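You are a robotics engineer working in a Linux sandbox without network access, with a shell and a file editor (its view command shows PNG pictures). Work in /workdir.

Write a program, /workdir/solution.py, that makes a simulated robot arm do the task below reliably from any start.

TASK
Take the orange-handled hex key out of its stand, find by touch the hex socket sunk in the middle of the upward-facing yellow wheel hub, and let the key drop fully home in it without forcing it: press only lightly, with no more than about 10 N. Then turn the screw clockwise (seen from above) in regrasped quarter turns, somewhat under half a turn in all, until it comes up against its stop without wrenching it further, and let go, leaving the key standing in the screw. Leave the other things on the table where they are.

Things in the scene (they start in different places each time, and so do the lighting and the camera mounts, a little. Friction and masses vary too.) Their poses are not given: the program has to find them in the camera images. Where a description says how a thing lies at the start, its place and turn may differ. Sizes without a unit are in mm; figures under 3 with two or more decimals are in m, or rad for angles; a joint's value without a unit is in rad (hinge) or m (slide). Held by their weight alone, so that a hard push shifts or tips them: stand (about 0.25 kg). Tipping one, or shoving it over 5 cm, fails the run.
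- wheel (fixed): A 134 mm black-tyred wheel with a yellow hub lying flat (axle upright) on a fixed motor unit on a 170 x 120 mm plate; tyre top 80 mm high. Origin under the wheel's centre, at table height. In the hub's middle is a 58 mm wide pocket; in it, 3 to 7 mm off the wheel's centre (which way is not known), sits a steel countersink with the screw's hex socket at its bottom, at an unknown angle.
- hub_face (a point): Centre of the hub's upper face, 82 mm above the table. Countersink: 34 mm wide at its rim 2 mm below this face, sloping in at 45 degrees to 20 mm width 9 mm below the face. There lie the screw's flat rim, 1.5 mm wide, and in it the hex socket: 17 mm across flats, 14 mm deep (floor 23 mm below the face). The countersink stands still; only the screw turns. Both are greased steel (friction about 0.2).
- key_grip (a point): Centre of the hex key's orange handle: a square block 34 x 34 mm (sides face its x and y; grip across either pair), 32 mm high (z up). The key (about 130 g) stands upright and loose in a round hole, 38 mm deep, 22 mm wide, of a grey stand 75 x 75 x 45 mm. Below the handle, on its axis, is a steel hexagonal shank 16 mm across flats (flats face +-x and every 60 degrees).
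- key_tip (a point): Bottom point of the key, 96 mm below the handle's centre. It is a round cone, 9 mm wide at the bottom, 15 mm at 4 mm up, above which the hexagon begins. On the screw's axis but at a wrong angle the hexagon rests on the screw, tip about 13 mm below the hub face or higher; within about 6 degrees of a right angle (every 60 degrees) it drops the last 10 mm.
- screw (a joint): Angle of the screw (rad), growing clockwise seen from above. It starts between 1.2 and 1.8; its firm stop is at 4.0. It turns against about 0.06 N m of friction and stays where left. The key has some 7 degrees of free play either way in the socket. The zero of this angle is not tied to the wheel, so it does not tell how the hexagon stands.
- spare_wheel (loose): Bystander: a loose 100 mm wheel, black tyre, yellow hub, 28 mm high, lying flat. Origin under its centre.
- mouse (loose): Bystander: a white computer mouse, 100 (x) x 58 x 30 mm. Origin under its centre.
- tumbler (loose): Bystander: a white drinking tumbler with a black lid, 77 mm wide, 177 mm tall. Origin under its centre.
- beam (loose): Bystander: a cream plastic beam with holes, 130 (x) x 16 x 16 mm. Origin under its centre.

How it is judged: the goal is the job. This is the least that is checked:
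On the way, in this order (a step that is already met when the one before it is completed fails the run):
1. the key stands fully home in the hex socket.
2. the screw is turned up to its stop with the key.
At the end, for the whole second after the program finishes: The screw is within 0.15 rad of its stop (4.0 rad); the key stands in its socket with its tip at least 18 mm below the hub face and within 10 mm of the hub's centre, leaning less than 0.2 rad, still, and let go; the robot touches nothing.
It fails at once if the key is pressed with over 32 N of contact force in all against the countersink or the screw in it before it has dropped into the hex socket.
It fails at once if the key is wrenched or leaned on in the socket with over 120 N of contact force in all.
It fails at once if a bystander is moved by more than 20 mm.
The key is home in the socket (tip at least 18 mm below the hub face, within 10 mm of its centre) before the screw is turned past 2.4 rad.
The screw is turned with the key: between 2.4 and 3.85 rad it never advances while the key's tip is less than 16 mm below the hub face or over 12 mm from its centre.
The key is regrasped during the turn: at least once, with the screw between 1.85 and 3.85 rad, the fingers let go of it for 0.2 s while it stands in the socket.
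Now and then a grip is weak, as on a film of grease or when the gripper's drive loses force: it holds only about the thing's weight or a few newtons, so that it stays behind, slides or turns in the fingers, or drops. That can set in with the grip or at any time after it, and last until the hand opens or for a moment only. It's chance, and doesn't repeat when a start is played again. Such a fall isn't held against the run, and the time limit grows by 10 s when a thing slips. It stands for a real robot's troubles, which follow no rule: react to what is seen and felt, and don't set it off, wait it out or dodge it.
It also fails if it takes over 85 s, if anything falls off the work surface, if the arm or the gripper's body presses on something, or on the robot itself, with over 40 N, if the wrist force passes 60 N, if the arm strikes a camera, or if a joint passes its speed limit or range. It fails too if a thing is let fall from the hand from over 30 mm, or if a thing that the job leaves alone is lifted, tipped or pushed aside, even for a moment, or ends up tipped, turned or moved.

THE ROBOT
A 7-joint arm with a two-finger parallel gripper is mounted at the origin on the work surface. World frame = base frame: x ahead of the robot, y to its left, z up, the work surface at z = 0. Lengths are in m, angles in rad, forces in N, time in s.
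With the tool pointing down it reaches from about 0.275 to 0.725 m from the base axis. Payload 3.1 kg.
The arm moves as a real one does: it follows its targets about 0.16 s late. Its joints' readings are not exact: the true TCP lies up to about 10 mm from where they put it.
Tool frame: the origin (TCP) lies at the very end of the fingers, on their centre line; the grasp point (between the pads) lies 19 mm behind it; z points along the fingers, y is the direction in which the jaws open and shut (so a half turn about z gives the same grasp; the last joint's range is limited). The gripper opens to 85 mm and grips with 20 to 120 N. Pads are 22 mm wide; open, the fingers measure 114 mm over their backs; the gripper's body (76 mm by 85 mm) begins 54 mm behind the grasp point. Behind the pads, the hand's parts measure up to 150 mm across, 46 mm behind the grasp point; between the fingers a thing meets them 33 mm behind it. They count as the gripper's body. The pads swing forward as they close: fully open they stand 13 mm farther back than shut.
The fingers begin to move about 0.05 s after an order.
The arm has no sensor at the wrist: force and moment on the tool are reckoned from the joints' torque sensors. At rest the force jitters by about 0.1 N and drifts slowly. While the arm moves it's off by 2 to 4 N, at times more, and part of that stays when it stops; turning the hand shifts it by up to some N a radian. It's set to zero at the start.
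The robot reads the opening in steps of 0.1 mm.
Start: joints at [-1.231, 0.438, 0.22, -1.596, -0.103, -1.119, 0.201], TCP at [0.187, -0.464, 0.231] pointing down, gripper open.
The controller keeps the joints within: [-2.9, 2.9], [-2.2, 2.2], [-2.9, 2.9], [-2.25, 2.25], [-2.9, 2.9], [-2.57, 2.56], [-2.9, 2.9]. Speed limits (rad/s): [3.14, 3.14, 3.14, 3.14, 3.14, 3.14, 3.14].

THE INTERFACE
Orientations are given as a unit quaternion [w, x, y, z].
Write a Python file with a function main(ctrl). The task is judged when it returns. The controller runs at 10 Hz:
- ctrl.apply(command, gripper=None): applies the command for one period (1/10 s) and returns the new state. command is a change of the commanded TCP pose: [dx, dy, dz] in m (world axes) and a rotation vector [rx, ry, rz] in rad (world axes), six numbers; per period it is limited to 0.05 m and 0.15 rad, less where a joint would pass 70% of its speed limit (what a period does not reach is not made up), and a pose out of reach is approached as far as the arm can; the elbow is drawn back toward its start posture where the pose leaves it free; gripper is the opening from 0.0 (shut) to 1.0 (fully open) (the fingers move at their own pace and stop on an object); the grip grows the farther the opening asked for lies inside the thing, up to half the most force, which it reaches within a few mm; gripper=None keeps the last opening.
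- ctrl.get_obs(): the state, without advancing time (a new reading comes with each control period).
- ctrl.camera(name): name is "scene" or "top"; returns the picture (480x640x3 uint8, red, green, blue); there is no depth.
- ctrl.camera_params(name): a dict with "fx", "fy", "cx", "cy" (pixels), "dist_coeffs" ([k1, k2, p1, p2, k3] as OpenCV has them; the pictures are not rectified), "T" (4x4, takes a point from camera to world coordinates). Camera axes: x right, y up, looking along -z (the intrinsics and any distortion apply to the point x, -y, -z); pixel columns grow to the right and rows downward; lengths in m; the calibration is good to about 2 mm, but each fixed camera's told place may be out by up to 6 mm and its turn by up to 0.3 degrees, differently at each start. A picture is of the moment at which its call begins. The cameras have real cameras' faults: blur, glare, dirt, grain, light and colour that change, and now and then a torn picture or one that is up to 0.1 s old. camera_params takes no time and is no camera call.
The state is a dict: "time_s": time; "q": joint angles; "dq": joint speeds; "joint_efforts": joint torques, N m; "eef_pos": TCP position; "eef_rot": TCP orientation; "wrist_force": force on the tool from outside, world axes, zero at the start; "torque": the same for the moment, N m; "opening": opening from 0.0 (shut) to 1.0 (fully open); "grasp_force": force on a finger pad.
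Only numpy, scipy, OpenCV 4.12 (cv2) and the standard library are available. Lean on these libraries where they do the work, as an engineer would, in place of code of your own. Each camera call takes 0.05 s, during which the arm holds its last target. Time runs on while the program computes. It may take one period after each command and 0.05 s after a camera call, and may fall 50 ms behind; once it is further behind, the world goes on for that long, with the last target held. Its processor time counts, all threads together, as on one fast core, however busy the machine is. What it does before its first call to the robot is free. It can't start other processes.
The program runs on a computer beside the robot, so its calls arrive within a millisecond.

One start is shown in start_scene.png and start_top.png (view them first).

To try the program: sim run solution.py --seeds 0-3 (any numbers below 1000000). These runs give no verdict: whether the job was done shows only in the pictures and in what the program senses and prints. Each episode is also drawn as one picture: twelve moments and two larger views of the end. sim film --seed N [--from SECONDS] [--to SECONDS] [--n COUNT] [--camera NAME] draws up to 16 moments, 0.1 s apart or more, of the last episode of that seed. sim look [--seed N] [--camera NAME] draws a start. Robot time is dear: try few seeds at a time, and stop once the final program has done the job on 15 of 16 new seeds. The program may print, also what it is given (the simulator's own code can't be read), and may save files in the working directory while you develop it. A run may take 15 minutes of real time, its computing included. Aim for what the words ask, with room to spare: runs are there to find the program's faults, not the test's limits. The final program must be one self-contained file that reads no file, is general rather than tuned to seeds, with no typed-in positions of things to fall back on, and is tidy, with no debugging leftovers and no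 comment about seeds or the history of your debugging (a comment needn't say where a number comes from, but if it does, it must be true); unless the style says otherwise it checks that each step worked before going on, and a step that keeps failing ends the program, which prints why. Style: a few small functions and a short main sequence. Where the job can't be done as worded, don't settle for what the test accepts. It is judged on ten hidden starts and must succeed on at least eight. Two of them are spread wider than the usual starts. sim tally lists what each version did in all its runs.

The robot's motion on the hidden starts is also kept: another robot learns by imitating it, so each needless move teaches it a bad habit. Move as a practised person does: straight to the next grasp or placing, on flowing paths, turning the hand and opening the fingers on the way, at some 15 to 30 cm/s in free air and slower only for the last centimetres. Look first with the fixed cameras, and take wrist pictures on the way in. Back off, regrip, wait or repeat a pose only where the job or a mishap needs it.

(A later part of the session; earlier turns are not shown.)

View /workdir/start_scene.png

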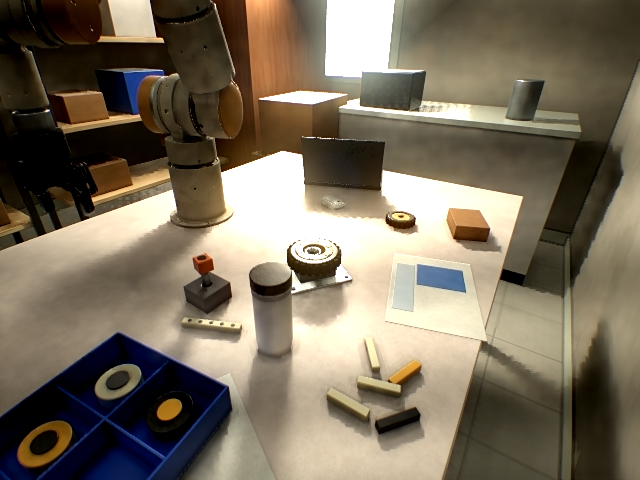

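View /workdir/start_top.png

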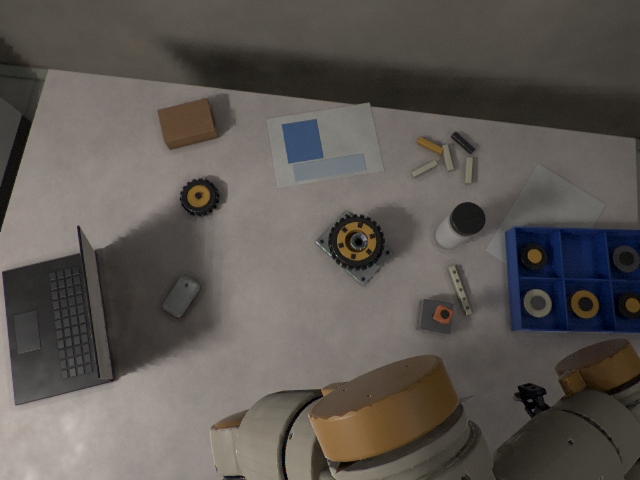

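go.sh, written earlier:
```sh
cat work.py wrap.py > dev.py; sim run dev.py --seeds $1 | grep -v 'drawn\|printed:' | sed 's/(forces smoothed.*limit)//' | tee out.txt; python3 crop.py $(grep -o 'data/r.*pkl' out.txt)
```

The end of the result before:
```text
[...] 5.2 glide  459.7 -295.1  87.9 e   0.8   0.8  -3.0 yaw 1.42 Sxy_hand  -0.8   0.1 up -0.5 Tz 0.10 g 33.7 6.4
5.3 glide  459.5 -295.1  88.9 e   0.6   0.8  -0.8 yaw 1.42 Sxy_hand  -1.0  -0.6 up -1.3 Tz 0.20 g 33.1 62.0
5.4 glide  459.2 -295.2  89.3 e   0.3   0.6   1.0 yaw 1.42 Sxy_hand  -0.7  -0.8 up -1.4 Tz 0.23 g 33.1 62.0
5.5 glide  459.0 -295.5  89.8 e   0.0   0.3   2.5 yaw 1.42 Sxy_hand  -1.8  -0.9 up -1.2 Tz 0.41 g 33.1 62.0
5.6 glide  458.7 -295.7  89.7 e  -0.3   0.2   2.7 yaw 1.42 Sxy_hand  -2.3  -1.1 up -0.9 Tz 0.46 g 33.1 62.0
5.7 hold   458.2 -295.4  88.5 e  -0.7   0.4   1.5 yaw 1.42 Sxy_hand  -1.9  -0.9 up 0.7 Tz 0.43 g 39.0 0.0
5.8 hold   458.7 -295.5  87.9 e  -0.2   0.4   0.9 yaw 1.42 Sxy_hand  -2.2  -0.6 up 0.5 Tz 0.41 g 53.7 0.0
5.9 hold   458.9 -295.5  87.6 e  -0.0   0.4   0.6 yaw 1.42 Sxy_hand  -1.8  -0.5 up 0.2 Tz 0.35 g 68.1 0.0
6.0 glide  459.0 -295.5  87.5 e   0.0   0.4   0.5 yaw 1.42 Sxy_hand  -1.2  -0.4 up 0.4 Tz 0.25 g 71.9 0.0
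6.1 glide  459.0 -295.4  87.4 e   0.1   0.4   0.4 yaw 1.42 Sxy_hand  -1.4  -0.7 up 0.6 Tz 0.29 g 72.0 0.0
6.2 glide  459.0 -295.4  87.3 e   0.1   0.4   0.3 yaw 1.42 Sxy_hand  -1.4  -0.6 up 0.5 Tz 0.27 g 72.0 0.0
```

```bash
cd /workdir && cat work.py && cat go.sh wrap.py && ls
```

```bash
cd /workdir && sim tally | tail -40; cat gl.py show.py crop.py mk.py
```

```text
"""Take the hex key from its stand, seat it in the wheel's screw by touch and turn the screw to its stop."""
import cv2
import numpy as np
from scipy.optimize import minimize
from scipy.spatial.transform import Rotation

DT = 0.1
QUARTER = np.pi / 2
START = (0.187, -0.464, 0.231)          # commanded TCP at the start
WORKSPACE = (0.20, 0.80, -0.55, 0.50)   # x and y range searched in the pictures

HUB_Z = 0.082
HANDLE_Z = 0.103                        # handle's centre while the key is in its stand
HANDLE_SIZE = np.array([0.034, 0.034, 0.032])
TUMBLER_Z = 0.177
GRASP_Z = HANDLE_Z - 0.016              # TCP height for taking the key
TIP_Z = HANDLE_Z - 0.096                # the key's tip while it is in its stand

# Wrist force and moment caused by a unit force (x, y, z) and a unit torque (z) on the key's tip, 0.27 m below.
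TIP_LOAD = np.array([[1, 0, 0, 0, -0.27, 0], [0, 1, 0, 0.27, 0, 0], [0, 0, 1, 0, 0, 0], [0, 0, 0, 0, 0, 1]]).T

# Jaw openings: a firm grip, a light pinch, just slack around the handle, clear of its corners.
FIRM, PINCH, SLACK, CLEAR = 0.026, 0.0335, 0.040, 0.072

# Half of the hand, opened to CLEAR, as bars in mm: y and height above the TCP of both ends, radius, half width in x.
HAND_BARS = [(39.5, 12, 39.5, 43, 3.5, 11), (43, 20, 44, 50, 5, 6), (42, 52, 63, 59, 4, 11), (40, 60, 7, 106, 4, 17),
             (61, 58, 62, 105, 6, 10), (60, 99, 29, 110, 5, 6), (0, 86, 27, 103, 12, 11), (0, 110, 15, 127, 20, 12)]


class Failure(Exception):
    """A step that could not be done."""


def unit(angle):
    return np.array([np.cos(angle), np.sin(angle)])


def turned(points, yaw):
    return Rotation.from_euler("z", yaw).apply(points)


# ---------------------------------------------------------------- seeing

class View:
    """A picture with the calibration of the camera that took it."""

    def __init__(self, ctrl, name):
        self.rgb = ctrl.camera(name).astype(np.float32)
        p = ctrl.camera_params(name)
        self.matrix = np.array([[p["fx"], 0, p["cx"]], [0, p["fy"], p["cy"]], [0, 0, 1]])
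        self.dist = np.asarray(p["dist_coeffs"], float)
        self.origin = np.asarray(p["T"])[:3, 3]
        self.axes = np.asarray(p["T"])[:3, :3] * [1, -1, -1]

    def project(self, points):
        local = (np.reshape(points, (-1, 3)) - self.origin) @ self.axes
        return cv2.projectPoints(local, np.zeros(3), np.zeros(3), self.matrix, self.dist)[0][:, 0]

    def unproject(self, pixel, z):
        ray = self.axes @ [*cv2.undistortPoints(np.reshape(pixel, (1, 1, 2)), self.matrix, self.dist).ravel(), 1]
        return (self.origin + ray * (z - self.origin[2]) / ray[2])[:2]

    def patch(self, point, size):
        """A square of the picture about a world point, and its top left pixel."""
        corner = np.round(self.project(point)[0]) - size // 2
        return cv2.getRectSubPix(self.rgb, (size, size), tuple(corner + (size - 1) / 2)), corner

    def plan(self, z, area, step):
        """The picture redrawn on the level plane at height z, and the world x, y of each cell."""
        xy = np.moveaxis(np.mgrid[area[0]:area[1]:step, area[2]:area[3]:step], 0, -1)
        rays = self.axes.T @ np.column_stack([[0, step, 0], [step, 0, 0], [area[0], area[2], z] - self.origin])
        maps = cv2.initUndistortRectifyMap(self.matrix, self.dist, np.linalg.inv(rays), np.eye(3),
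                                           xy.shape[1::-1], cv2.CV_32FC1)
        return cv2.remap(self.rgb, *maps, cv2.INTER_LINEAR, borderMode=cv2.BORDER_REPLICATE), xy

    def draw(self, solids, corner, size):
        """Convex solids, given as (points, level), painted in order on a patch at four times its resolution."""
        canvas = np.zeros((4 * size, 4 * size), np.float32)
        for points, level in solids:
            pixels = np.int32(16 * (4 * (self.project(points) - corner) + 1.5))
            cv2.fillConvexPoly(canvas, cv2.convexHull(pixels), level, shift=4)
        return canvas


def warmth(rgb):
    return rgb[..., 0] - rgb[..., 2]


def redness(rgb):
    return rgb @ np.float32([1, -1.4, 0.4])


def around(p, reach):
    return p[0] - reach, p[0] + reach, p[1] - reach, p[1] + reach


def radii(reach, step):
    n = int(reach / step)
    return np.hypot(*np.mgrid[-n:n + 1, -n:n + 1]) * step


def ring_spots(view, z, colour, hole, ring, outside):
    """The three places where a ring of the colour stands out most against both its hole and its outside."""
    step = 0.002
    rgb, xy = view.plan(z, WORKSPACE, step)
    r = radii(outside[1], step)
    bands = [np.float32((r >= a) & (r <= b)) for a, b in (hole, ring, outside)]
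    within, on, beyond = (cv2.filter2D(colour(rgb), -1, band / band.sum()) for band in bands)
    score = on - np.maximum(within, beyond)
    tops = score == cv2.dilate(score, np.ones((25, 25)))
    return xy[tops][np.argsort(-score[tops])[:3]]


def match_rings(view, z, area, step, colour, rings):
    """Place and correlation of the best match of a round pattern, listed outward as (radius, level)."""
    rgb, xy = view.plan(z, area, step)
    edges, levels = zip(*rings)
    r = radii(edges[-1], step)
    pattern = cv2.GaussianBlur(np.float32([*levels, levels[-1]])[np.searchsorted(edges, r)], (0, 0), 0.001 / step)
    score = cv2.matchTemplate(colour(rgb), pattern, cv2.TM_CCOEFF_NORMED, mask=np.float32(r <= edges[-1]))
    score = np.nan_to_num(score, posinf=0)
    best = np.unravel_index(np.argmax(score), score.shape)
    return xy[len(r) // 2:, len(r) // 2:][best], score[best]


def find_socket(view):
    """The steel countersink inside the yellow hub, or None."""
    spots = ring_spots(view, HUB_Z, warmth, (0, 0.016), (0.030, 0.044), (0.050, 0.064))
    pattern = [(0.018, 0), (0.028, 0.3), (0.046, 1), (0.060, 0)]
    hub, fit = max((match_rings(view, HUB_Z, around(p, 0.068), 0.001, warmth, pattern) for p in spots),
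                   key=lambda match: match[1])
    if fit < 0.6:
        return None
    pattern = [(0.009, 0), (0.014, 0.6), (0.0195, 1), (0.024, 0)]
    sink, fit = match_rings(view, HUB_Z - 0.003, around(hub, 0.032), 0.0005, lambda rgb: rgb[..., 2], pattern)
    return sink if fit > 0.3 else hub


def find_tumbler(view):
    return match_rings(view, TUMBLER_Z, WORKSPACE, 0.0025, lambda rgb: np.log(rgb.max(-1) + 10),
                       [(0.039, 0), (0.052, 1)])[0]


def handle_solids(centre, yaw):
    """The orange block and the dark dot on its top."""
    block = (np.array(list(np.ndindex(2, 2, 2))) - 0.5) * HANDLE_SIZE
    dot = [[*(0.0105 * unit(a)), HANDLE_SIZE[2] / 2] for a in np.arange(12) * np.pi / 6]
    return [(turned(block, yaw) + centre, 1), (np.add(dot, centre), 0)]


def fit_handle(view, guess):
    """Place, yaw and correlation of the handle in its stand near a guess."""
    size = 36
    rgb, corner = view.patch([*guess, HANDLE_Z], size)
    scale = np.array([0.002, 0.002, 0.2])

    def misfit(p):
        dx, dy, yaw = p * scale
        model = view.draw(handle_solids([guess[0] + dx, guess[1] + dy, HANDLE_Z], yaw), corner, size)
        model = cv2.GaussianBlur(cv2.resize(model, (size, size), interpolation=cv2.INTER_AREA), (0, 0), 0.7)
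        return -cv2.matchTemplate(warmth(rgb), model, cv2.TM_CCOEFF_NORMED)[0, 0]

    first = min(([0, 0, a] / scale for a in np.arange(6) * QUARTER / 6), key=misfit)
    fit = minimize(misfit, first, method="Nelder-Mead",
                   options={"initial_simplex": first + np.eye(4, 3), "xatol": 0.05, "fatol": 1e-3, "maxfev": 120})
    return guess + (fit.x * scale)[:2], (fit.x * scale)[2], -fit.fun


def find_key(view):
    """Place and yaw of the key's handle, or None."""
    for spot in ring_spots(view, HANDLE_Z + HANDLE_SIZE[2] / 2, redness, (0, 0.008), (0.011, 0.018), (0.028, 0.040)):
        place, yaw, fit = fit_handle(view, spot)
        if fit > 0.78:
            return place, yaw
    return None


def bar_solids(bars, tcp, yaw, side):
    rim = np.array([unit(a) for a in np.arange(8) * np.pi / 4])
    for y0, h0, y1, h1, radius, half in bars:
        outline = np.vstack([[y0, h0] + radius * rim, [y1, h1] + radius * rim])
        yield turned([[x, side * y, h] for x in (-half, half) for y, h in outline], yaw) / 1000 + tcp


def best_shift(image, model, method, reach):
    """Shift in pixels, within reach (across, down), that best lays a drawn model on a patch, and its score."""
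    u, v = 4 * np.array(reach)
    score = cv2.matchTemplate(cv2.resize(image, model.shape), model[v:-v, u:-u], method)
    _, best, _, at = cv2.minMaxLoc(score)
    return np.array(at) / 4 - reach, best


def hand_shift(view, empty, tcp, yaw):
    """How far in pixels the open hand is seen from where the joints put it, and how well its outline fits."""
    size = 140
    (now, corner), (before, _) = (v.patch(tcp + [0, 0, 0.06], size) for v in (view, empty))
    now, before = now.max(-1), before.max(-1)
    black = np.percentile(now, 5)
    span = 0.6 * (np.percentile(before, 60) - black) + 1
    now, before = (np.clip((grey - black) / span, 0, 1) for grey in (now, before))
    body = [[*(0.035 * unit(a)), h] for a in np.arange(12) * np.pi / 6 for h in (0.126, 0.2)] + tcp
    solids = [body, *bar_solids(HAND_BARS, tcp, yaw, 1), *bar_solids(HAND_BARS, tcp, yaw, -1)]
    model = view.draw([(solid, 1) for solid in solids], corner, size)
    evidence = np.float32((now - before) ** 2 - now ** 2)
    top = int(view.project(tcp + [0, 0, 0.125])[0, 1] - corner[1])
    evidence[:top] = 0
    shift, score = best_shift(evidence, model, cv2.TM_CCORR, (9, 9))
    return shift, score / model[4 * top:].sum()


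def held_shift(view, tcp, yaw):
    """How far in pixels the gripped handle is seen from its proper place between the pads, and how well it fits."""
    size = 60
    centre = tcp + [0, 0, HANDLE_Z - GRASP_Z]
    rgb, corner = view.patch(centre, size)
    near = np.sign((view.origin - tcp)[:2] @ unit(yaw + QUARTER))
    finger = bar_solids([(20.5, 5, 20.5, 60, 3.5, 11), (26, 13, 26, 60, 5, 10)], tcp, yaw, near)
    model = view.draw(handle_solids(centre, yaw) + [(s, 0) for s in finger], corner, size)
    return best_shift(redness(rgb), cv2.GaussianBlur(model, (0, 0), 3), cv2.TM_CCOEFF_NORMED, (6, 12))


# ---------------------------------------------------------------- moving and feeling

class Arm:
    """Keeps the commanded pose of a tool that points down, and reads what the tool feels."""

    def __init__(self, ctrl):
        self.ctrl = ctrl
        self.obs = ctrl.get_obs()
        self.pos = np.array(START)
        x_axis = Rotation.from_quat(self.obs["eef_rot"], scalar_first=True).apply([1, 0, 0])
        self.yaw = np.arctan2(x_axis[1], x_axis[0])
        self.grip = self.gap
        self.wrenches, self.pad_forces = [], []

    def step(self, move=(0, 0, 0), turn=0.0, grip=None):
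        self.grip = grip or self.grip
        self.obs = self.ctrl.apply([*move, 0, 0, turn], min(self.grip / 0.085, 1))
        self.pos = self.pos + move
        self.yaw += turn
        self.wrenches.append([*self.obs["wrist_force"], *self.obs["torque"]])
        self.pad_forces.append(self.pad_force)

    def hold(self, periods, grip=None):
        for _ in range(periods):
            self.step(grip=grip)

    def glide(self, points, yaw=None, grip=None, unless=lambda: False):
        """Flow through the points on eased, overlapping legs, turning on the longest. False if broken off."""
        legs = np.diff([self.pos, *points], axis=0)
        turn = 0.0 if yaw is None else yaw - self.yaw
        spans = 0.45 + np.linalg.norm(legs, axis=1) / 0.3
        longest = np.argmax(spans)
        spans[longest] = max(spans[longest], 1.1 * abs(turn))
        begins = np.r_[0, np.cumsum(spans - 0.35)[:-1]]
        s = np.clip((np.arange(0, begins[-1] + spans[-1] + DT, DT)[:, None] - begins) / spans, 0, 1)
        for shares in np.diff(s * s * (3 - 2 * s), axis=0):
            self.step(shares @ legs, shares[longest] * turn, grip)
            if unless():
                return False
        return True

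    def feel(self, periods):
        """Change over the last periods of the side force, upward force and torque on the key's tip.

        The wrist estimate drifts, but its six channels drift together: weighting them by the
        covariance seen so far cancels much of that.
        """
        w = np.array(self.wrenches)
        weight = np.linalg.inv(np.cov((w[5:] - w[:-5]).T) + np.diag([0.1] * 3 + [0.015] * 3) ** 2)
        load = np.linalg.solve(TIP_LOAD.T @ weight @ TIP_LOAD, TIP_LOAD.T @ weight @ (w[-1] - w[-1 - periods]))
        return load[:2], load[2], load[3]

    @property
    def tcp(self):
        return self.obs["eef_pos"]

    @property
    def gap(self):
        return self.obs["opening"] * 0.085

    @property
    def pad_force(self):
        return self.obs["grasp_force"]


# ---------------------------------------------------------------- the steps

def survey(arm):
    """The key's place and yaw, the socket and the tumbler. The arm swings aside if it hides something."""
    for attempt in range(4):
        if attempt == 2:
            arm.glide([turned(arm.pos, -0.25)])
        top = View(arm.ctrl, "top")
        key, socket = find_key(top), find_socket(top)
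        if key is None and attempt == 3:
            key = find_key(View(arm.ctrl, "scene"))
        if key is not None and socket is not None:
            return *key, socket, find_tumbler(top)
    raise Failure("the key or the wheel's hub cannot be seen")


def facing(place, camera):
    """The yaw at which the jaws open along the camera's line of sight."""
    return np.arctan2(camera[1] - place[1], camera[0] - place[0]) + QUARTER


def grasp_yaw(key, key_yaw, tumbler, camera):
    """Close the jaws along the direction the scene camera judges worst, unless the tumbler is in the way."""
    def room(yaw):
        local = np.abs(turned([*(tumbler - key), 0], -yaw)[:2])
        return np.linalg.norm(np.maximum(local - [0.02, 0.07], 0)) - 0.039

    best = facing(key, camera)
    yaw = best + (key_yaw - best + QUARTER / 2) % QUARTER - QUARTER / 2
    other = yaw - np.copysign(QUARTER, yaw - best)
    return other if room(yaw) < min(0.02, room(other)) else yaw


def aim(arm, empty, key):
    """The key's place in the arm's own readings, from where the scene camera sees it against the hand."""
    view = View(arm.ctrl, "scene")
    shift, hand_fit = hand_shift(view, empty, arm.tcp, arm.yaw)
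    seen, _, key_fit = fit_handle(empty, key)
    seen = view.unproject(view.project([*seen, HANDLE_Z])[0] - shift + [0, 1.5], HANDLE_Z)
    print("aim", shift, "%.2f %.2f" % (hand_fit, key_fit), np.round((seen - key) * 1e3, 1), "along y %.1f" % ((seen - key) @ unit(arm.yaw + QUARTER) * 1e3)) #D
    if hand_fit < 0.2 or key_fit < 0.7 or np.linalg.norm(seen - key) > 0.03:
        return key
    sight = (key - view.origin[:2]) / np.linalg.norm(key - view.origin[:2])
    return seen - 0.4 * sight * (sight @ (seen - key))


def close_on_key(arm):
    """Grip the handle. Returns how far the tip stands out along the jaws' line, or None if the grip is bad.

    Jaws that close off centre wedge the key at a lean: the gap shows how much, the side force which way.
    """
    arm.hold(2, 0.046)
    push = 0.0
    for periods, gap in enumerate((0.039, 0.035, FIRM, FIRM), 1):
        arm.step(grip=gap)
        push += arm.feel(periods)[0] @ unit(arm.yaw + QUARTER) / 4
    print("grip %.1f %.0f push %.2f" % (arm.gap * 1e3, arm.pad_force, push)) #D
    if arm.pad_force < 40 or not 0.031 < arm.gap < 0.039:
        return None
    return np.sign(push) * np.clip((arm.gap - 0.033) / 0.23, 0, 0.012 * abs(push))


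def fetch(arm, spot, shift, yaw, tumbler, camera):
    """Take the key at spot and carry its tip by shift. Returns the TCP height of hub-face level, and the lean."""
    grasp = arm.yaw
    for _ in range(3):
        arm.glide([[*spot, GRASP_Z]], grip=CLEAR)
        lean = close_on_key(arm)
        if lean is None:
            arm.hold(3, CLEAR)
            continue
        face_z = arm.tcp[2] + HUB_Z - TIP_Z
        before = held_shift(View(arm.ctrl, "scene"), arm.tcp, arm.yaw)
        goal = spot + shift + lean * (unit(grasp + QUARTER) - unit(yaw + QUARTER))
        nearest = np.linalg.norm(np.linspace(spot, goal) - tumbler, axis=1).min()
        high = face_z + 0.03 + (TUMBLER_Z - HUB_Z) * (nearest < 0.085)

        def lost():
            return arm.gap < 0.030 or (arm.pad_force < 20 and arm.tcp[2] < GRASP_Z + 0.015)

        if arm.glide([[*spot, high], [*goal, high]], yaw, unless=lost):
            view = View(arm.ctrl, "scene")
            after = held_shift(view, arm.tcp, arm.yaw)
            scale = 0.01 / np.ptp(view.project([arm.tcp, arm.tcp + [0, 0, 0.01]])[:, 1])
            slip = (after[0][1] - before[0][1]) * scale if min(before[1], after[1]) > 0.55 else 0.0
            print("held", before, after, "slip %.1f lean %.1f" % (slip * 1e3, lean * 1e3)) #D
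            return face_z, max(slip - 0.003, 0), lean
        print("the key slipped; taking it again")
        if arm.gap < 0.030:
            arm.glide([[*arm.pos[:2], max(arm.pos[2], 0.15)], [*spot, 0.15]], grasp, CLEAR)
            if fit_handle(View(arm.ctrl, "scene"), spot)[2] < 0.6:
                raise Failure("the key fell and is no longer in its stand")
        else:
            arm.glide([[*spot, GRASP_Z]])
            arm.hold(3, CLEAR)
    raise Failure("the key cannot be gripped")


def tap(arm, floor):
    """Sink slowly until the tip touches or the TCP is at floor. Returns the periods since it was last free."""
    for n in range(1, 150):
        arm.step([0, 0, -0.0004])
        age = min(n, 7)
        up = arm.feel(age)[1]
        if arm.tcp[2] < floor or (up > 3.0 and np.ptp(arm.pad_forces[-age - 1:]) > 0.04) or up > 5:
            break
    arm.step([0, 0, np.clip(arm.tcp[2] - arm.pos[2], 0, 0.002)])
    return age + 1


def hop(arm, way, length, lift, age):
    """Shift the tip sideways, slightly raised. Returns the normal of the wall it runs into, if any."""
    start = arm.tcp[:2]
    arm.step([0, 0, lift])
    steps = int(np.ceil(length / 0.0012))
    for n in range(steps + 6):
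        arm.step([*(way * length / steps * (n < steps)), 0])
        side, up, _ = arm.feel(age + n + 2)
        if -side @ way > 2.2 + 0.25 * max(up, 0) and np.ptp(arm.pad_forces[-3:]) > 0.02:
            return side / np.linalg.norm(side)
        if n >= steps and (arm.tcp[:2] - start) @ way > 0.6 * length:
            break
    return None


def feel_for_mouth(arm, face_z, slip):
    """Tap the tip down and hop it along the slopes it meets until it stands in the socket's mouth.

    That is so once it is deeper than the screw's rim, or hemmed in by two facing walls.
    Returns the step that is left to the middle and the periods since the tip was free, or None.
    """
    way, sloped = unit(arm.yaw), False
    for _ in range(6):
        age = tap(arm, face_z - 0.0125)
        free = len(arm.wrenches) - age
        side, up, _ = arm.feel(age)
        depth, push = face_z - arm.tcp[2], np.linalg.norm(side)
        print("tap t %.1f depth %.1f side %s up %.1f at %s" % (arm.obs["time_s"], depth * 1e3, np.round(side, 1), up, np.round(arm.tcp[:2] * 1e3, 1))) #D
        if arm.gap < 0.030:
            raise Failure("the key fell from the fingers")
        if depth > 0.0112:
            return 0.002 * side / max(push, 2.5), age
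        depth += slip
        if push > 0.3 * max(up, 3):
            way, sloped = side / push, True
            wall = hop(arm, way, np.clip(0.8 * (0.014 - depth), 0.003, 0.008), 0.0005, age)
        elif depth > 0.005:
            wall = hop(arm, way, 0.0035, 0.002, age)
        else:
            return None
        print("wall", wall) #D
        if wall is not None and sloped and depth > 0.0075:
            return 0.002 * wall, len(arm.wrenches) - free
        if wall is not None:
            arm.glide([arm.pos + [*(0.003 * wall), 0]])
    return None


def seat(arm, face_z, slip):
    """Find the socket's mouth, first where the cameras put it and then on a ring around that place."""
    centre, above = arm.pos[:2], face_z + slip + 0.003
    arm.glide([[*centre, above]])
    arm.hold(1)
    for angle in QUARTER + 2.5 * np.arange(6):
        if found := feel_for_mouth(arm, face_z, slip):
            return found
        arm.glide([[*arm.pos[:2], above + 0.002], [*(centre + 0.012 * unit(angle)), above]])
    raise Failure("the socket cannot be found by touch")


def ease(arm):
    """The opening that brings the grip toward a light pinch, in which the key slides rather than presses hard."""
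    return max(arm.grip, arm.gap - 0.0002) + (arm.pad_force - 6.5) * (1.3e-5 if arm.pad_force > 6.5 else 3e-5)


def engage(arm, centring, age):
    """Turn the lightly pressed key until its hexagon enters the socket and has sunk 5 mm into it."""
    for n in range(5):
        arm.step([*(centring * (n > 0) / 4), 0], grip=ease(arm))
    start, rest, rate = arm.yaw, arm.tcp[2], 0.0
    for n in range(age + 5, age + 110):
        up = arm.feel(n)[1]
        print("  eng %.1f z %.1f up %.1f yaw %.2f gap %.2f pad %.1f" % (arm.obs["time_s"], arm.tcp[2] * 1e3, up, start - arm.yaw, arm.gap * 1e3, arm.pad_force)) #D
        if up > 3.5:
            rest, rate = arm.tcp[2], min(rate + 0.15, 0.42)
        elif arm.tcp[2] < rest - 0.005:
            return
        else:
            rate = min(rate, 0.12)
        if arm.gap < 0.030 or arm.obs["q"][6] > 2.6:
            break
        sink = np.interp(up, [2, 3.5, 8, 9.5, 12], [0.007, 0.0025, 0.0025, 0, -0.004])
        arm.step([0, 0, -sink * DT], -rate * DT, ease(arm))
    raise Failure("the key does not enter the socket")


def twist(arm, rate, grip=None):
    """Turn clockwise for one period, giving way sideways if the key binds between the pads."""
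    jaws = unit(arm.yaw + QUARTER)
    push = arm.feel(8)[0] @ jaws if arm.pad_force > 4 else 0.0
    give = 0.003 * (push - np.clip(push, -1.5, 1.5)) * jaws
    arm.step([*(give * DT), 0], -rate * DT, grip)


def catch(arm):
    """Turn the slack jaws until the key, standing loose and home between them, drags on the screw."""
    for _ in range(20):
        twist(arm, 0.45 * (arm.obs["q"][6] < 2.75), SLACK)
        if min(arm.pad_forces[-3:]) > 0.6:
            return True
    return False


def stroke(arm, done):
    """Pinch the key and turn it by a quarter, slowly once the stop may be near.

    Returns the angle turned and whether the screw resisted. A grip that gives way ends the stroke early.
    """
    start, rate, pinched = arm.yaw + 0.07, 0.45, 0
    while (swept := start - arm.yaw) < QUARTER and arm.obs["q"][6] < 2.75 and arm.gap < arm.grip + 0.002:
        pinched += bool(pinched or arm.pad_force > 4 or arm.grip <= PINCH)
        rate = min(rate + 0.15, np.clip(2.5 * (2.15 - done - swept), 0.28, 0.8))
        twist(arm, rate, None if pinched else arm.grip - 0.0003)
        age = min(pinched - 1, 8)
        if age > 0:
            squeeze, torque = arm.pad_force - arm.pad_forces[-1 - age], arm.feel(age)[2]
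            if (squeeze > 2.5 and torque > 0.1) or (squeeze > 1 and torque > 0.25) or squeeze > 7:
                print("resist %.1f %.2f" % (squeeze, torque)) #D
                return swept, True
    return swept, False


def drive(arm):
    """Turn the screw up to its stop in quarter turns, letting go and swinging back between them."""
    done, resisted = 0.0, False
    for _ in range(4):
        start, yaw = arm.pos, arm.yaw
        caught = catch(arm)
        print("caught %s %.2f t %.1f" % (caught, yaw - arm.yaw, arm.obs["time_s"])) #D
        View(arm.ctrl, "scene") #D
        again, (swept, resisted) = resisted, stroke(arm, done) if caught else (0.0, False)
        print("stroke %.2f %s gap %.1f %.1fN moved %s" % (swept, resisted, arm.gap * 1e3, arm.pad_force, np.round((arm.pos - start) * 1e3, 1))) #D
        done += swept
        skew = np.clip((arm.gap - 0.034) / 0.026, 0, 0.4)
        arm.hold(2, CLEAR)
        if resisted and (done > 2.0 or (again and swept < 0.4)):
            return
        jaws = unit(arm.yaw + QUARTER)
        centre = start[:2] + jaws * ((arm.pos - start)[:2] @ jaws)
        arm.glide([[*centre, GRASP_Z + HUB_Z - TIP_Z - 0.021]], arm.yaw + (skew + QUARTER if caught else 0.9))
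        View(arm.ctrl, "scene") #D
        arm.hold(2, SLACK)
    raise Failure("the screw did not come up against its stop")


def main(ctrl):
    arm = Arm(ctrl)
    try:
        empty = View(ctrl, "scene")
        key, key_yaw, socket, tumbler = survey(arm)
        yaw = grasp_yaw(key, key_yaw, tumbler, empty.origin)
        ctrl.note(key=key, yaw=yaw, socket=socket) #D
        arm.glide([[*key, 0.195], [*key, 0.15]], yaw, CLEAR)
        arm.hold(2)
        spot = aim(arm, empty, key)
        print("spot along y %.1f" % ((spot - key) @ unit(yaw + QUARTER) * 1e3), "yaw off sight %.2f" % (yaw - facing(key, empty.origin))) #D
        yaw = max(yaw, facing(socket, empty.origin) + 0.65)
        face_z, slip, lean = fetch(arm, spot, socket - key, yaw, tumbler, empty.origin)
        step, age = seat(arm, face_z, slip)
        engage(arm, step + lean * unit(arm.yaw + QUARTER), age)
        arm.hold(2, SLACK)
        View(ctrl, "scene") #D
        drive(arm)
        print("the screw is at its stop")
    except Failure as failure:
        print("giving up:", failure)
        return
    arm.glide([arm.pos + [0, 0, 0.06]])
    View(ctrl, "scene") #D
cat work.py wrap.py > dev.py; sim run dev.py --seeds $1 | grep -v 'drawn\|printed:' | sed 's/(forces smoothed.*limit)//' | tee out.txt; python3 crop.py $(grep -o 'data/r.*pkl' out.txt)

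import pickle as _pk
_main = main
class _Ctl:
    def __init__(s, c): s.c=c; s.log=[]; s.pics={}; s.notes={}; s.tag=''; s.arm=None
    def __getattr__(s, n): return getattr(s.c, n)
    def apply(s, cmd, g=None):
        import sys
        o=s.c.apply(cmd,g); f=sys._getframe(1); a=f.f_locals.get('self'); names=[]
        while f and f.f_code.co_name!='main': names.append(f.f_code.co_name); f=f.f_back
        s.log.append(dict(o,tag=s.tag or '/'.join(names[::-1][:-1]),cmd=np.array(cmd),g=g,pos=a.pos+cmd[:3],yaw=a.yaw+cmd[5],zero=np.zeros(6),grip=a.grip))
        return o
    def camera(s,n):
        p=s.c.camera(n); s.pics['%s@%.2f'%(n,s.c.get_obs()['time_s'])]=(p,s.c.get_obs()); return p
    def snap(s,t): s.pics[t]=(s.c.camera('scene'),s.c.get_obs())
    def note(s,**k): s.notes.update(k)
def main(ctrl):
    c=_Ctl(ctrl)
    try: _main(c)
    finally:
        P={n:ctrl.camera_params(n) for n in('top','scene')}
        name='data/r_%d.pkl'%int(abs(P['top']['T'][0][3])*1e7)
        _pk.dump((c.log,c.pics,P,c.notes),open(name,'wb')); print(name)
crop.py
ctl.py
data
dev.py
ex1.py
fitbars.py
gl.py
go.sh
grab.py
looks
mk.py
nz.py
nz2.py
out.txt
perc.py
pics
pl.py
pl2.py
raw.py
s0.py
show.py
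solution.py
start_scene.png
start_top.png
t2.py
th.py
tp.py
v.py
work.py
wrap.py
```

```text
version 1, grab.py: 2 runs, on seeds 0-1; peak wrist force 0 N, highest fall 0 mm, largest shift of a thing to be left alone 0 mm
version 2, ex1.py: 1 runs, on seeds 1; peak wrist force 11 N, highest fall 0 mm, largest shift of a thing to be left alone 2 mm
version 3, dev.py: 1 runs, on seeds 1; peak wrist force 18 N, highest fall 0 mm, largest shift of a thing to be left alone 2 mm
version 4, dev.py: 1 runs, on seeds 1; peak wrist force 18 N, highest fall 0 mm, largest shift of a thing to be left alone 7 mm
version 5, dev.py: 1 runs, on seeds 15; peak wrist force 1 N, highest fall 0 mm, largest shift of a thing to be left alone 0 mm
version 6, dev.py: 3 runs, on seeds 1-3; peak wrist force 14 N, highest fall 0 mm, largest shift of a thing to be left alone 6 mm
version 7, dev.py: 1 runs, on seeds 1; peak wrist force 7 N, highest fall 0 mm, largest shift of a thing to be left alone 3 mm
version 8, dev.py: 4 runs, on seeds 4-7; peak wrist force 19 N, highest fall 1 mm, largest shift of a thing to be left alone 4 mm
version 9, dev.py: 3 runs, on seeds 4-6; peak wrist force 11 N, highest fall 98 mm, largest shift of a thing to be left alone 4 mm
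version 10, dev.py: 2 runs, on seeds 5-6; peak wrist force 12 N, highest fall 0 mm, largest shift of a thing to be left alone 8 mm
The program as it stands hasn't run.
import pickle,sys,numpy as np
from work import TIP_LOAD as H
log,*_=pickle.load(open(sys.argv[1],'rb'))
t0,t1,tr=map(float,sys.argv[2:5]);k=int(sys.argv[5]) if len(sys.argv)>5 else 1
W=np.array([np.r_[o['wrist_force'],o['torque']] for o in log]);t=np.array([o['time_s'] for o in log]);i0=np.searchsorted(t,tr)
f=lambda v,n=1:' '.join(('%%5.%df'%n)%x for x in np.ravel(v))
for i in range(0,len(log),k):
    o=log[i]
    if t0<=t[i]<=t1:
        w=W[:i+1];C=np.linalg.inv(np.cov((w[5:]-w[:-5]).T)+np.diag([.1]*3+[.015]*3)**2);l=np.linalg.solve(H.T@C@H,H.T@C@(W[i]-W[i0]))
        c,s=np.cos(o['yaw']),np.sin(o['yaw'])
        print('%.1f %-6s'%(t[i],o['tag'].split('/')[-1]),f(o['eef_pos']*1e3),'e',f((o['eef_pos']-o['pos'])*1e3),'yaw %.2f'%o['yaw'],'Sxy_hand',f([c*l[0]+s*l[1],-s*l[0]+c*l[1]]),'up %.1f Tz %.2f'%(l[2],l[3]),'g %.1f %.1f'%(o['opening']*85,o['grasp_force']))
import pickle,sys,numpy as np
log,pics,P,notes=pickle.load(open(sys.argv[1],'rb'))
t0=float(sys.argv[2]) if len(sys.argv)>2 else 0; t1=float(sys.argv[3]) if len(sys.argv)>3 else 999; k=int(sys.argv[4]) if len(sys.argv)>4 else 1
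f=lambda v,n=1:' '.join(('%%.%df'%n)%x for x in np.ravel(v))
for o in log[::k]:
    if t0<=o['time_s']<=t1:
        w=np.r_[o['wrist_force'],o['torque']]-o['zero']
        print('%.1f %s'%(o['time_s'],o['tag'].split('/')[-1]),f(o['eef_pos']*1e3),'e',f((o['eef_pos']-o['pos'])*1e3),'y %.2f'%o['yaw'],'F',f(w[2]),'S',f([-w[4]/.27,w[3]/.27]),'Tz %.2f'%w[5],'g %.1f %.1f'%(o['opening']*85,o['grasp_force']))
from solution import *
from mk import mk
import pickle,sys
rows=[]
for f in sys.argv[1:]:
    log,pics,P,notes=pickle.load(open(f,'rb'))
    out=[]
    for t,(im,o) in pics.items():
        if t.startswith('top') or o['time_s']<0.5: continue
        v=mk(im,P['scene']);e=o['eef_pos']
        c=np.int32(v.project(e+[0,0,0.019])[0])
        cr=cv2.resize(im[c[1]-45:c[1]+55,c[0]-30:c[0]+30],None,fx=4,fy=4,interpolation=cv2.INTER_CUBIC)
        cv2.putText(cr,t,(2,390),0,.6,(255,0,0),2);out.append(cr)
    out=(out[1:]+[np.zeros_like(out[0])]*8)[:8]
    rows.append(np.hstack(out))
cv2.imwrite('pics/a.png',np.vstack(rows)[...,::-1])
from solution import View
def mk(im,p):
    class C:
        camera=lambda s,n:im
        camera_params=lambda s,n:p
    return View(C(),'')
```

```bash
cd /workdir && grep -v '  eng' out.txt; python3 gl.py data/r_2836532.pkl 7 22 8.5 2 | head -90
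```

```text
seed 5: ran (27.72 s, 0.12 s of it while the program computed)
  peaks : {'wrist_N': 11.85, 'joint_speed': 0.29}
    aim [-1.75  1.  ] 0.79 0.90 [6.3 1.3] along y -6.0
    spot along y -4.8 yaw off sight 0.60
    grip 34.0 60 push -0.56
    the key slipped; taking it again
    grip 33.2 60 push -0.22
    held (array([-3.25, -0.25]), 0.9447969794273376) (array([-3.,  1.]), 0.9487209916114807) slip 3.8 lean -1.0
    tap t 13.5 depth 7.6 side [1.5 2.6] up 4.6 at [570.  152.5]
    wall None
    tap t 15.9 depth 12.0 side [2.1 4.4] up 4.6 at [572.6 156.5]
    giving up: the key does not enter the socket
    data/r_2564866.pkl
seed 6: ran (24.75 s, 0.1 s of it while the program computed)
  peaks : {'wrist_N': 12.15, 'joint_speed': 0.31}
    aim [-1.25  1.25] 0.68 0.74 [2.5 5.4] along y -5.0
    spot along y -5.2 yaw off sight 1.40
    grip 33.2 60 push 0.27
    held (array([-2.75,  0.  ]), 0.7992097735404968) (array([-2.25, -0.25]), 0.9345886707305908) slip -0.6 lean 1.0
    tap t 12.4 depth 11.8 side [2.7 1.7] up 4.3 at [641.8 -68. ]
    giving up: the key does not enter the socket
    data/r_2836532.pkl
2 run
7.0 glide  588.0 -199.9 193.6 e -15.5 -39.8   1.0 yaw 2.13 Sxy_hand  -0.0   0.4 up -0.0 Tz -0.04 g 33.2 59.6
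7.2 glide  609.7 -146.3 196.9 e -13.8 -35.2   4.3 yaw 2.13 Sxy_hand  -0.2   0.5 up -0.1 Tz -0.17 g 33.2 59.6
7.4 glide  627.8 -100.0 196.5 e  -9.2 -22.4   3.9 yaw 2.13 Sxy_hand   0.0   0.9 up -0.5 Tz -0.28 g 33.2 59.6
7.6 glide  638.8 -72.9 195.1 e  -1.9  -4.1   2.5 yaw 2.13 Sxy_hand  -0.4   0.4 up -0.1 Tz -0.25 g 33.2 59.6
7.8 glide  640.3 -67.9 191.9 e  -0.3   0.9   7.7 yaw 2.13 Sxy_hand  -0.0   0.3 up 0.1 Tz -0.08 g 33.2 59.6
8.1 glide  642.4 -70.1 182.5 e   1.7  -1.3  12.4 yaw 2.13 Sxy_hand  -0.0   0.4 up 0.3 Tz -0.10 g 33.2 59.6
8.2 glide  640.7 -69.4 168.9 e   0.1  -0.6   3.3 yaw 2.13 Sxy_hand   0.1   0.8 up -1.2 Tz -0.22 g 33.2 59.6
8.4 tap    640.8 -68.7 166.3 e   0.2   0.0   1.1 yaw 2.13 Sxy_hand   0.1   0.4 up -0.1 Tz -0.04 g 33.2 59.6
8.7 tap    640.1 -68.4 165.0 e  -0.6   0.4   0.6 yaw 2.13 Sxy_hand   0.1   0.2 up -0.1 Tz 0.02 g 33.2 59.6
8.8 tap    639.3 -68.2 163.5 e  -1.3   0.6  -0.1 yaw 2.13 Sxy_hand  -0.3   0.0 up 0.2 Tz -0.01 g 33.2 59.6
9.1 tap    640.4 -68.3 163.4 e  -0.2   0.4   0.6 yaw 2.13 Sxy_hand   0.0   0.1 up 0.0 Tz 0.01 g 33.2 59.6
9.2 tap    640.6 -68.4 162.8 e  -0.0   0.4   0.7 yaw 2.13 Sxy_hand  -0.2   0.4 up -0.1 Tz -0.14 g 33.2 59.6
9.4 tap    640.7 -68.4 162.0 e   0.1   0.4   0.8 yaw 2.13 Sxy_hand  -0.2   0.5 up -0.3 Tz -0.24 g 33.2 59.6
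9.7 tap    640.8 -68.4 161.3 e   0.2   0.4   0.9 yaw 2.13 Sxy_hand  -0.6   0.1 up -0.0 Tz -0.22 g 33.2 59.6
9.8 tap    640.8 -68.4 160.5 e   0.2   0.4   0.9 yaw 2.13 Sxy_hand  -0.3   0.3 up -0.1 Tz -0.18 g 33.2 59.6
10.1 tap    640.8 -68.4 159.7 e   0.2   0.4   0.9 yaw 2.13 Sxy_hand   0.1   0.2 up -0.2 Tz -0.03 g 33.2 59.6
10.2 tap    640.8 -68.4 158.9 e   0.2   0.4   0.9 yaw 2.13 Sxy_hand  -0.3  -0.1 up 0.2 Tz -0.05 g 33.2 59.6
10.4 tap    640.8 -68.3 158.1 e   0.2   0.4   0.9 yaw 2.13 Sxy_hand  -0.2   0.1 up 0.2 Tz -0.05 g 33.2 59.6
10.7 tap    640.8 -68.4 157.3 e   0.2   0.4   0.9 yaw 2.13 Sxy_hand  -0.4  -0.2 up 0.4 Tz -0.00 g 33.2 59.6
10.8 tap    640.9 -68.4 156.5 e   0.2   0.4   0.9 yaw 2.13 Sxy_hand  -0.4  -0.1 up 0.5 Tz -0.02 g 33.2 59.6
11.1 tap    640.8 -68.4 155.7 e   0.2   0.4   0.9 yaw 2.13 Sxy_hand   0.0   0.3 up 0.1 Tz -0.02 g 33.2 59.6
11.2 tap    640.8 -68.4 154.9 e   0.2   0.4   0.9 yaw 2.13 Sxy_hand  -0.3  -0.2 up 0.4 Tz -0.05 g 33.2 59.6
11.4 tap    640.8 -68.4 154.1 e   0.2   0.4   0.9 yaw 2.13 Sxy_hand  -0.5  -0.2 up 0.5 Tz -0.02 g 33.2 59.6
11.7 tap    640.9 -68.4 153.3 e   0.2   0.4   0.9 yaw 2.13 Sxy_hand  -0.3   0.0 up 0.3 Tz -0.10 g 33.2 59.6
11.8 tap    641.0 -68.3 152.6 e   0.4   0.5   1.0 yaw 2.13 Sxy_hand  -0.5  -0.3 up 0.8 Tz -0.09 g 33.2 59.6
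12.1 tap    641.2 -68.3 151.9 e   0.6   0.5   1.1 yaw 2.13 Sxy_hand  -0.2  -0.9 up 1.3 Tz -0.04 g 33.2 59.8
12.2 tap    641.5 -68.2 151.3 e   0.9   0.6   1.3 yaw 2.13 Sxy_hand   0.0  -1.4 up 2.2 Tz -0.10 g 33.2 60.0
12.4 tap    641.8 -68.0 150.8 e   1.1   0.8  -0.2 yaw 2.13 Sxy_hand  -0.3  -3.2 up 4.6 Tz -0.05 g 33.2 60.3
12.7 engage 641.5 -68.0 150.7 e   0.6   0.6  -0.3 yaw 2.13 Sxy_hand  -0.4  -2.8 up 4.0 Tz -0.12 g 34.0 13.5
12.8 engage 641.7 -68.2 151.0 e   0.4   0.2  -0.0 yaw 2.13 Sxy_hand   0.1  -1.0 up 0.7 Tz -0.08 g 34.1 8.3
13.1 engage 641.6 -68.2 151.1 e   0.1   0.1   0.8 yaw 2.13 Sxy_hand   0.0  -0.2 up 0.8 Tz -0.15 g 34.1 7.0
13.2 engage 641.7 -67.9 150.4 e   0.2   0.3   1.6 yaw 2.13 Sxy_hand   0.0  -2.0 up 2.7 Tz -0.09 g 34.2 7.8
13.4 engage 641.6 -67.6 149.8 e   0.1   0.7   1.7 yaw 2.12 Sxy_hand   0.8  -3.5 up 5.8 Tz -0.16 g 34.2 8.8
13.7 engage 641.9 -67.4 149.6 e   0.4   0.8   1.4 yaw 2.05 Sxy_hand   1.1  -3.8 up 11.9 Tz -0.19 g 34.3 8.0
13.8 engage 642.3 -67.1 149.6 e   0.8   1.1   1.0 yaw 1.96 Sxy_hand   1.2  -4.7 up 9.0 Tz -0.16 g 34.3 8.1
14.1 engage 642.6 -66.9 149.7 e   1.1   1.4   1.4 yaw 1.88 Sxy_hand   2.0  -4.8 up 7.6 Tz -0.12 g 34.3 8.2
14.2 engage 642.9 -66.8 149.6 e   1.4   1.5   1.8 yaw 1.79 Sxy_hand   3.0  -5.1 up 9.3 Tz -0.03 g 34.4 9.4
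14.4 engage 643.2 -66.8 149.6 e   1.7   1.5   1.7 yaw 1.71 Sxy_hand   2.3  -5.7 up 10.0 Tz -0.18 g 34.5 9.6
14.7 engage 643.4 -66.8 149.6 e   1.9   1.4   1.8 yaw 1.63 Sxy_hand   2.2  -6.3 up 9.7 Tz -0.17 g 34.5 9.7
14.8 engage 643.6 -67.0 149.6 e   2.1   1.3   1.8 yaw 1.54 Sxy_hand   2.4  -5.7 up 9.5 Tz -0.22 g 34.6 9.8
15.1 engage 643.8 -67.2 149.6 e   2.3   1.1   2.0 yaw 1.46 Sxy_hand   3.2  -5.5 up 9.2 Tz -0.12 g 34.7 10.0
15.2 engage 643.9 -67.5 149.6 e   2.4   0.8   1.9 yaw 1.37 Sxy_hand   2.5  -5.8 up 10.4 Tz -0.18 g 34.8 10.0
15.4 engage 644.0 -67.7 149.6 e   2.5   0.6   1.8 yaw 1.29 Sxy_hand   3.3  -4.9 up 8.5 Tz -0.06 g 34.9 9.5
15.7 engage 644.0 -67.9 149.6 e   2.5   0.4   2.1 yaw 1.21 Sxy_hand   2.1  -4.2 up 9.3 Tz -0.32 g 35.0 8.9
15.8 engage 643.9 -68.2 149.5 e   2.4   0.1   2.0 yaw 1.12 Sxy_hand   3.5  -3.4 up 10.7 Tz 0.05 g 35.0 9.1
16.1 engage 643.9 -68.4 149.5 e   2.4  -0.1   1.7 yaw 1.04 Sxy_hand   2.1  -2.6 up 9.3 Tz -0.25 g 35.1 8.1
16.2 engage 643.9 -68.5 149.5 e   2.4  -0.3   1.8 yaw 0.95 Sxy_hand   1.7  -2.4 up 9.3 Tz -0.19 g 35.1 7.7
16.4 engage 643.9 -68.7 149.4 e   2.4  -0.4   1.8 yaw 0.87 Sxy_hand   1.2  -3.0 up 10.1 Tz -0.17 g 35.1 7.5
16.6 engage 643.9 -68.9 149.3 e   2.4  -0.6   1.7 yaw 0.79 Sxy_hand   2.1  -1.9 up 9.1 Tz 0.03 g 35.2 7.1
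16.9 engage 643.9 -69.1 149.3 e   2.4  -0.8   1.9 yaw 0.70 Sxy_hand   1.2  -2.2 up 9.6 Tz -0.16 g 35.2 7.2
17.1 engage 643.8 -69.3 149.2 e   2.3  -1.0   1.8 yaw 0.62 Sxy_hand   1.9  -1.6 up 10.0 Tz 0.09 g 35.2 7.2
17.2 engage 643.9 -69.4 149.2 e   2.4  -1.1   1.7 yaw 0.53 Sxy_hand   1.7  -1.5 up 8.5 Tz -0.07 g 35.2 7.3
17.4 engage 643.8 -69.5 149.0 e   2.3  -1.2   1.9 yaw 0.45 Sxy_hand   1.3  -1.9 up 9.7 Tz -0.11 g 35.2 7.2
17.6 engage 642.7 -69.5 147.4 e   1.2  -1.3   1.0 yaw 0.40 Sxy_hand   1.7  -1.9 up -1.1 Tz 0.12 g 35.3 8.4
17.9 engage 642.9 -69.1 147.2 e   1.4  -0.9   2.2 yaw 0.37 Sxy_hand   1.7  -2.7 up 0.4 Tz 0.17 g 35.3 8.3
18.1 engage 643.1 -67.2 146.4 e   1.6   1.1   2.4 yaw 0.35 Sxy_hand   2.1  -6.1 up 3.8 Tz 0.24 g 35.4 13.1
18.2 engage 643.0 -66.7 145.2 e   1.5   1.6   1.8 yaw 0.28 Sxy_hand   1.5  -6.5 up 7.8 Tz -0.10 g 35.6 12.1
18.4 engage 642.8 -66.4 145.0 e   1.3   1.9   2.1 yaw 0.19 Sxy_hand   1.7  -3.8 up 6.7 Tz 0.27 g 35.7 9.8
18.6 engage 642.0 -66.9 144.8 e   0.5   1.4   2.4 yaw 0.11 Sxy_hand   0.4  -0.1 up 5.0 Tz 0.27 g 35.7 5.4
18.9 engage 640.3 -67.3 143.2 e  -1.2   0.9   1.2 yaw 0.03 Sxy_hand  -1.1   2.6 up 2.9 Tz 0.51 g 35.7 2.4
19.1 engage 640.8 -67.8 142.5 e  -0.7   0.4   1.4 yaw -0.01 Sxy_hand  -1.5   1.6 up 3.5 Tz 0.23 g 35.4 3.4
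19.2 engage 641.6 -67.9 142.5 e   0.1   0.4   2.0 yaw -0.05 Sxy_hand  -1.3   1.1 up 7.3 Tz 0.30 g 35.3 4.5
19.4 engage 641.4 -67.2 141.9 e  -0.1   1.0   1.9 yaw -0.14 Sxy_hand  -1.8   0.2 up 6.7 Tz 0.46 g 35.3 5.6
19.6 engage 641.6 -67.1 141.1 e   0.1   1.2   1.6 yaw -0.22 Sxy_hand  -1.4   1.2 up 6.8 Tz 0.61 g 35.2 4.5
19.9 engage 641.0 -67.8 140.0 e  -0.5   0.5   1.0 yaw -0.30 Sxy_hand  -1.7   1.5 up 5.7 Tz 0.28 g 35.0 2.7
20.1 engage 640.4 -67.7 139.2 e  -1.1   0.6   0.6 yaw -0.39 Sxy_hand  -1.1   2.5 up 4.9 Tz 0.24 g 34.7 2.8
20.2 engage 639.8 -67.6 138.3 e  -1.7   0.7   0.3 yaw -0.47 Sxy_hand  -1.6   1.3 up 7.3 Tz 0.40 g 34.5 3.2
20.4 engage 639.8 -67.4 137.9 e  -1.7   0.9   0.4 yaw -0.56 Sxy_hand  -1.8   2.2 up 7.9 Tz 0.59 g 34.4 4.9
20.6 engage 640.2 -66.9 137.5 e  -1.3   1.3   0.2 yaw -0.64 Sxy_hand  -1.6   3.5 up 8.0 Tz 0.80 g 34.4 6.1
20.9 engage 640.6 -66.6 137.3 e  -0.9   1.6   0.5 yaw -0.72 Sxy_hand  -1.8   4.1 up 8.9 Tz 0.82 g 34.3 6.4
21.1 engage 640.9 -66.4 136.9 e  -0.6   1.9   0.5 yaw -0.81 Sxy_hand  -1.1   5.2 up 7.5 Tz 1.23 g 34.3 6.6
21.2 engage 641.3 -66.2 136.5 e  -0.2   2.1   0.6 yaw -0.89 Sxy_hand  -1.2   6.0 up 8.3 Tz 0.79 g 34.3 7.1
21.4 engage 641.6 -66.2 136.1 e   0.1   2.1   0.7 yaw -0.98 Sxy_hand  -1.9   6.0 up 8.1 Tz 0.92 g 34.3 8.0
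21.6 engage 641.9 -66.1 135.7 e   0.4   2.1   0.8 yaw -1.06 Sxy_hand  -1.5   7.5 up 8.2 Tz 0.81 g 34.3 9.1
21.9 engage 642.2 -66.1 135.3 e   0.7   2.2   0.7 yaw -1.14 Sxy_hand  -1.5   8.6 up 6.9 Tz 0.85 g 34.4 9.9
```

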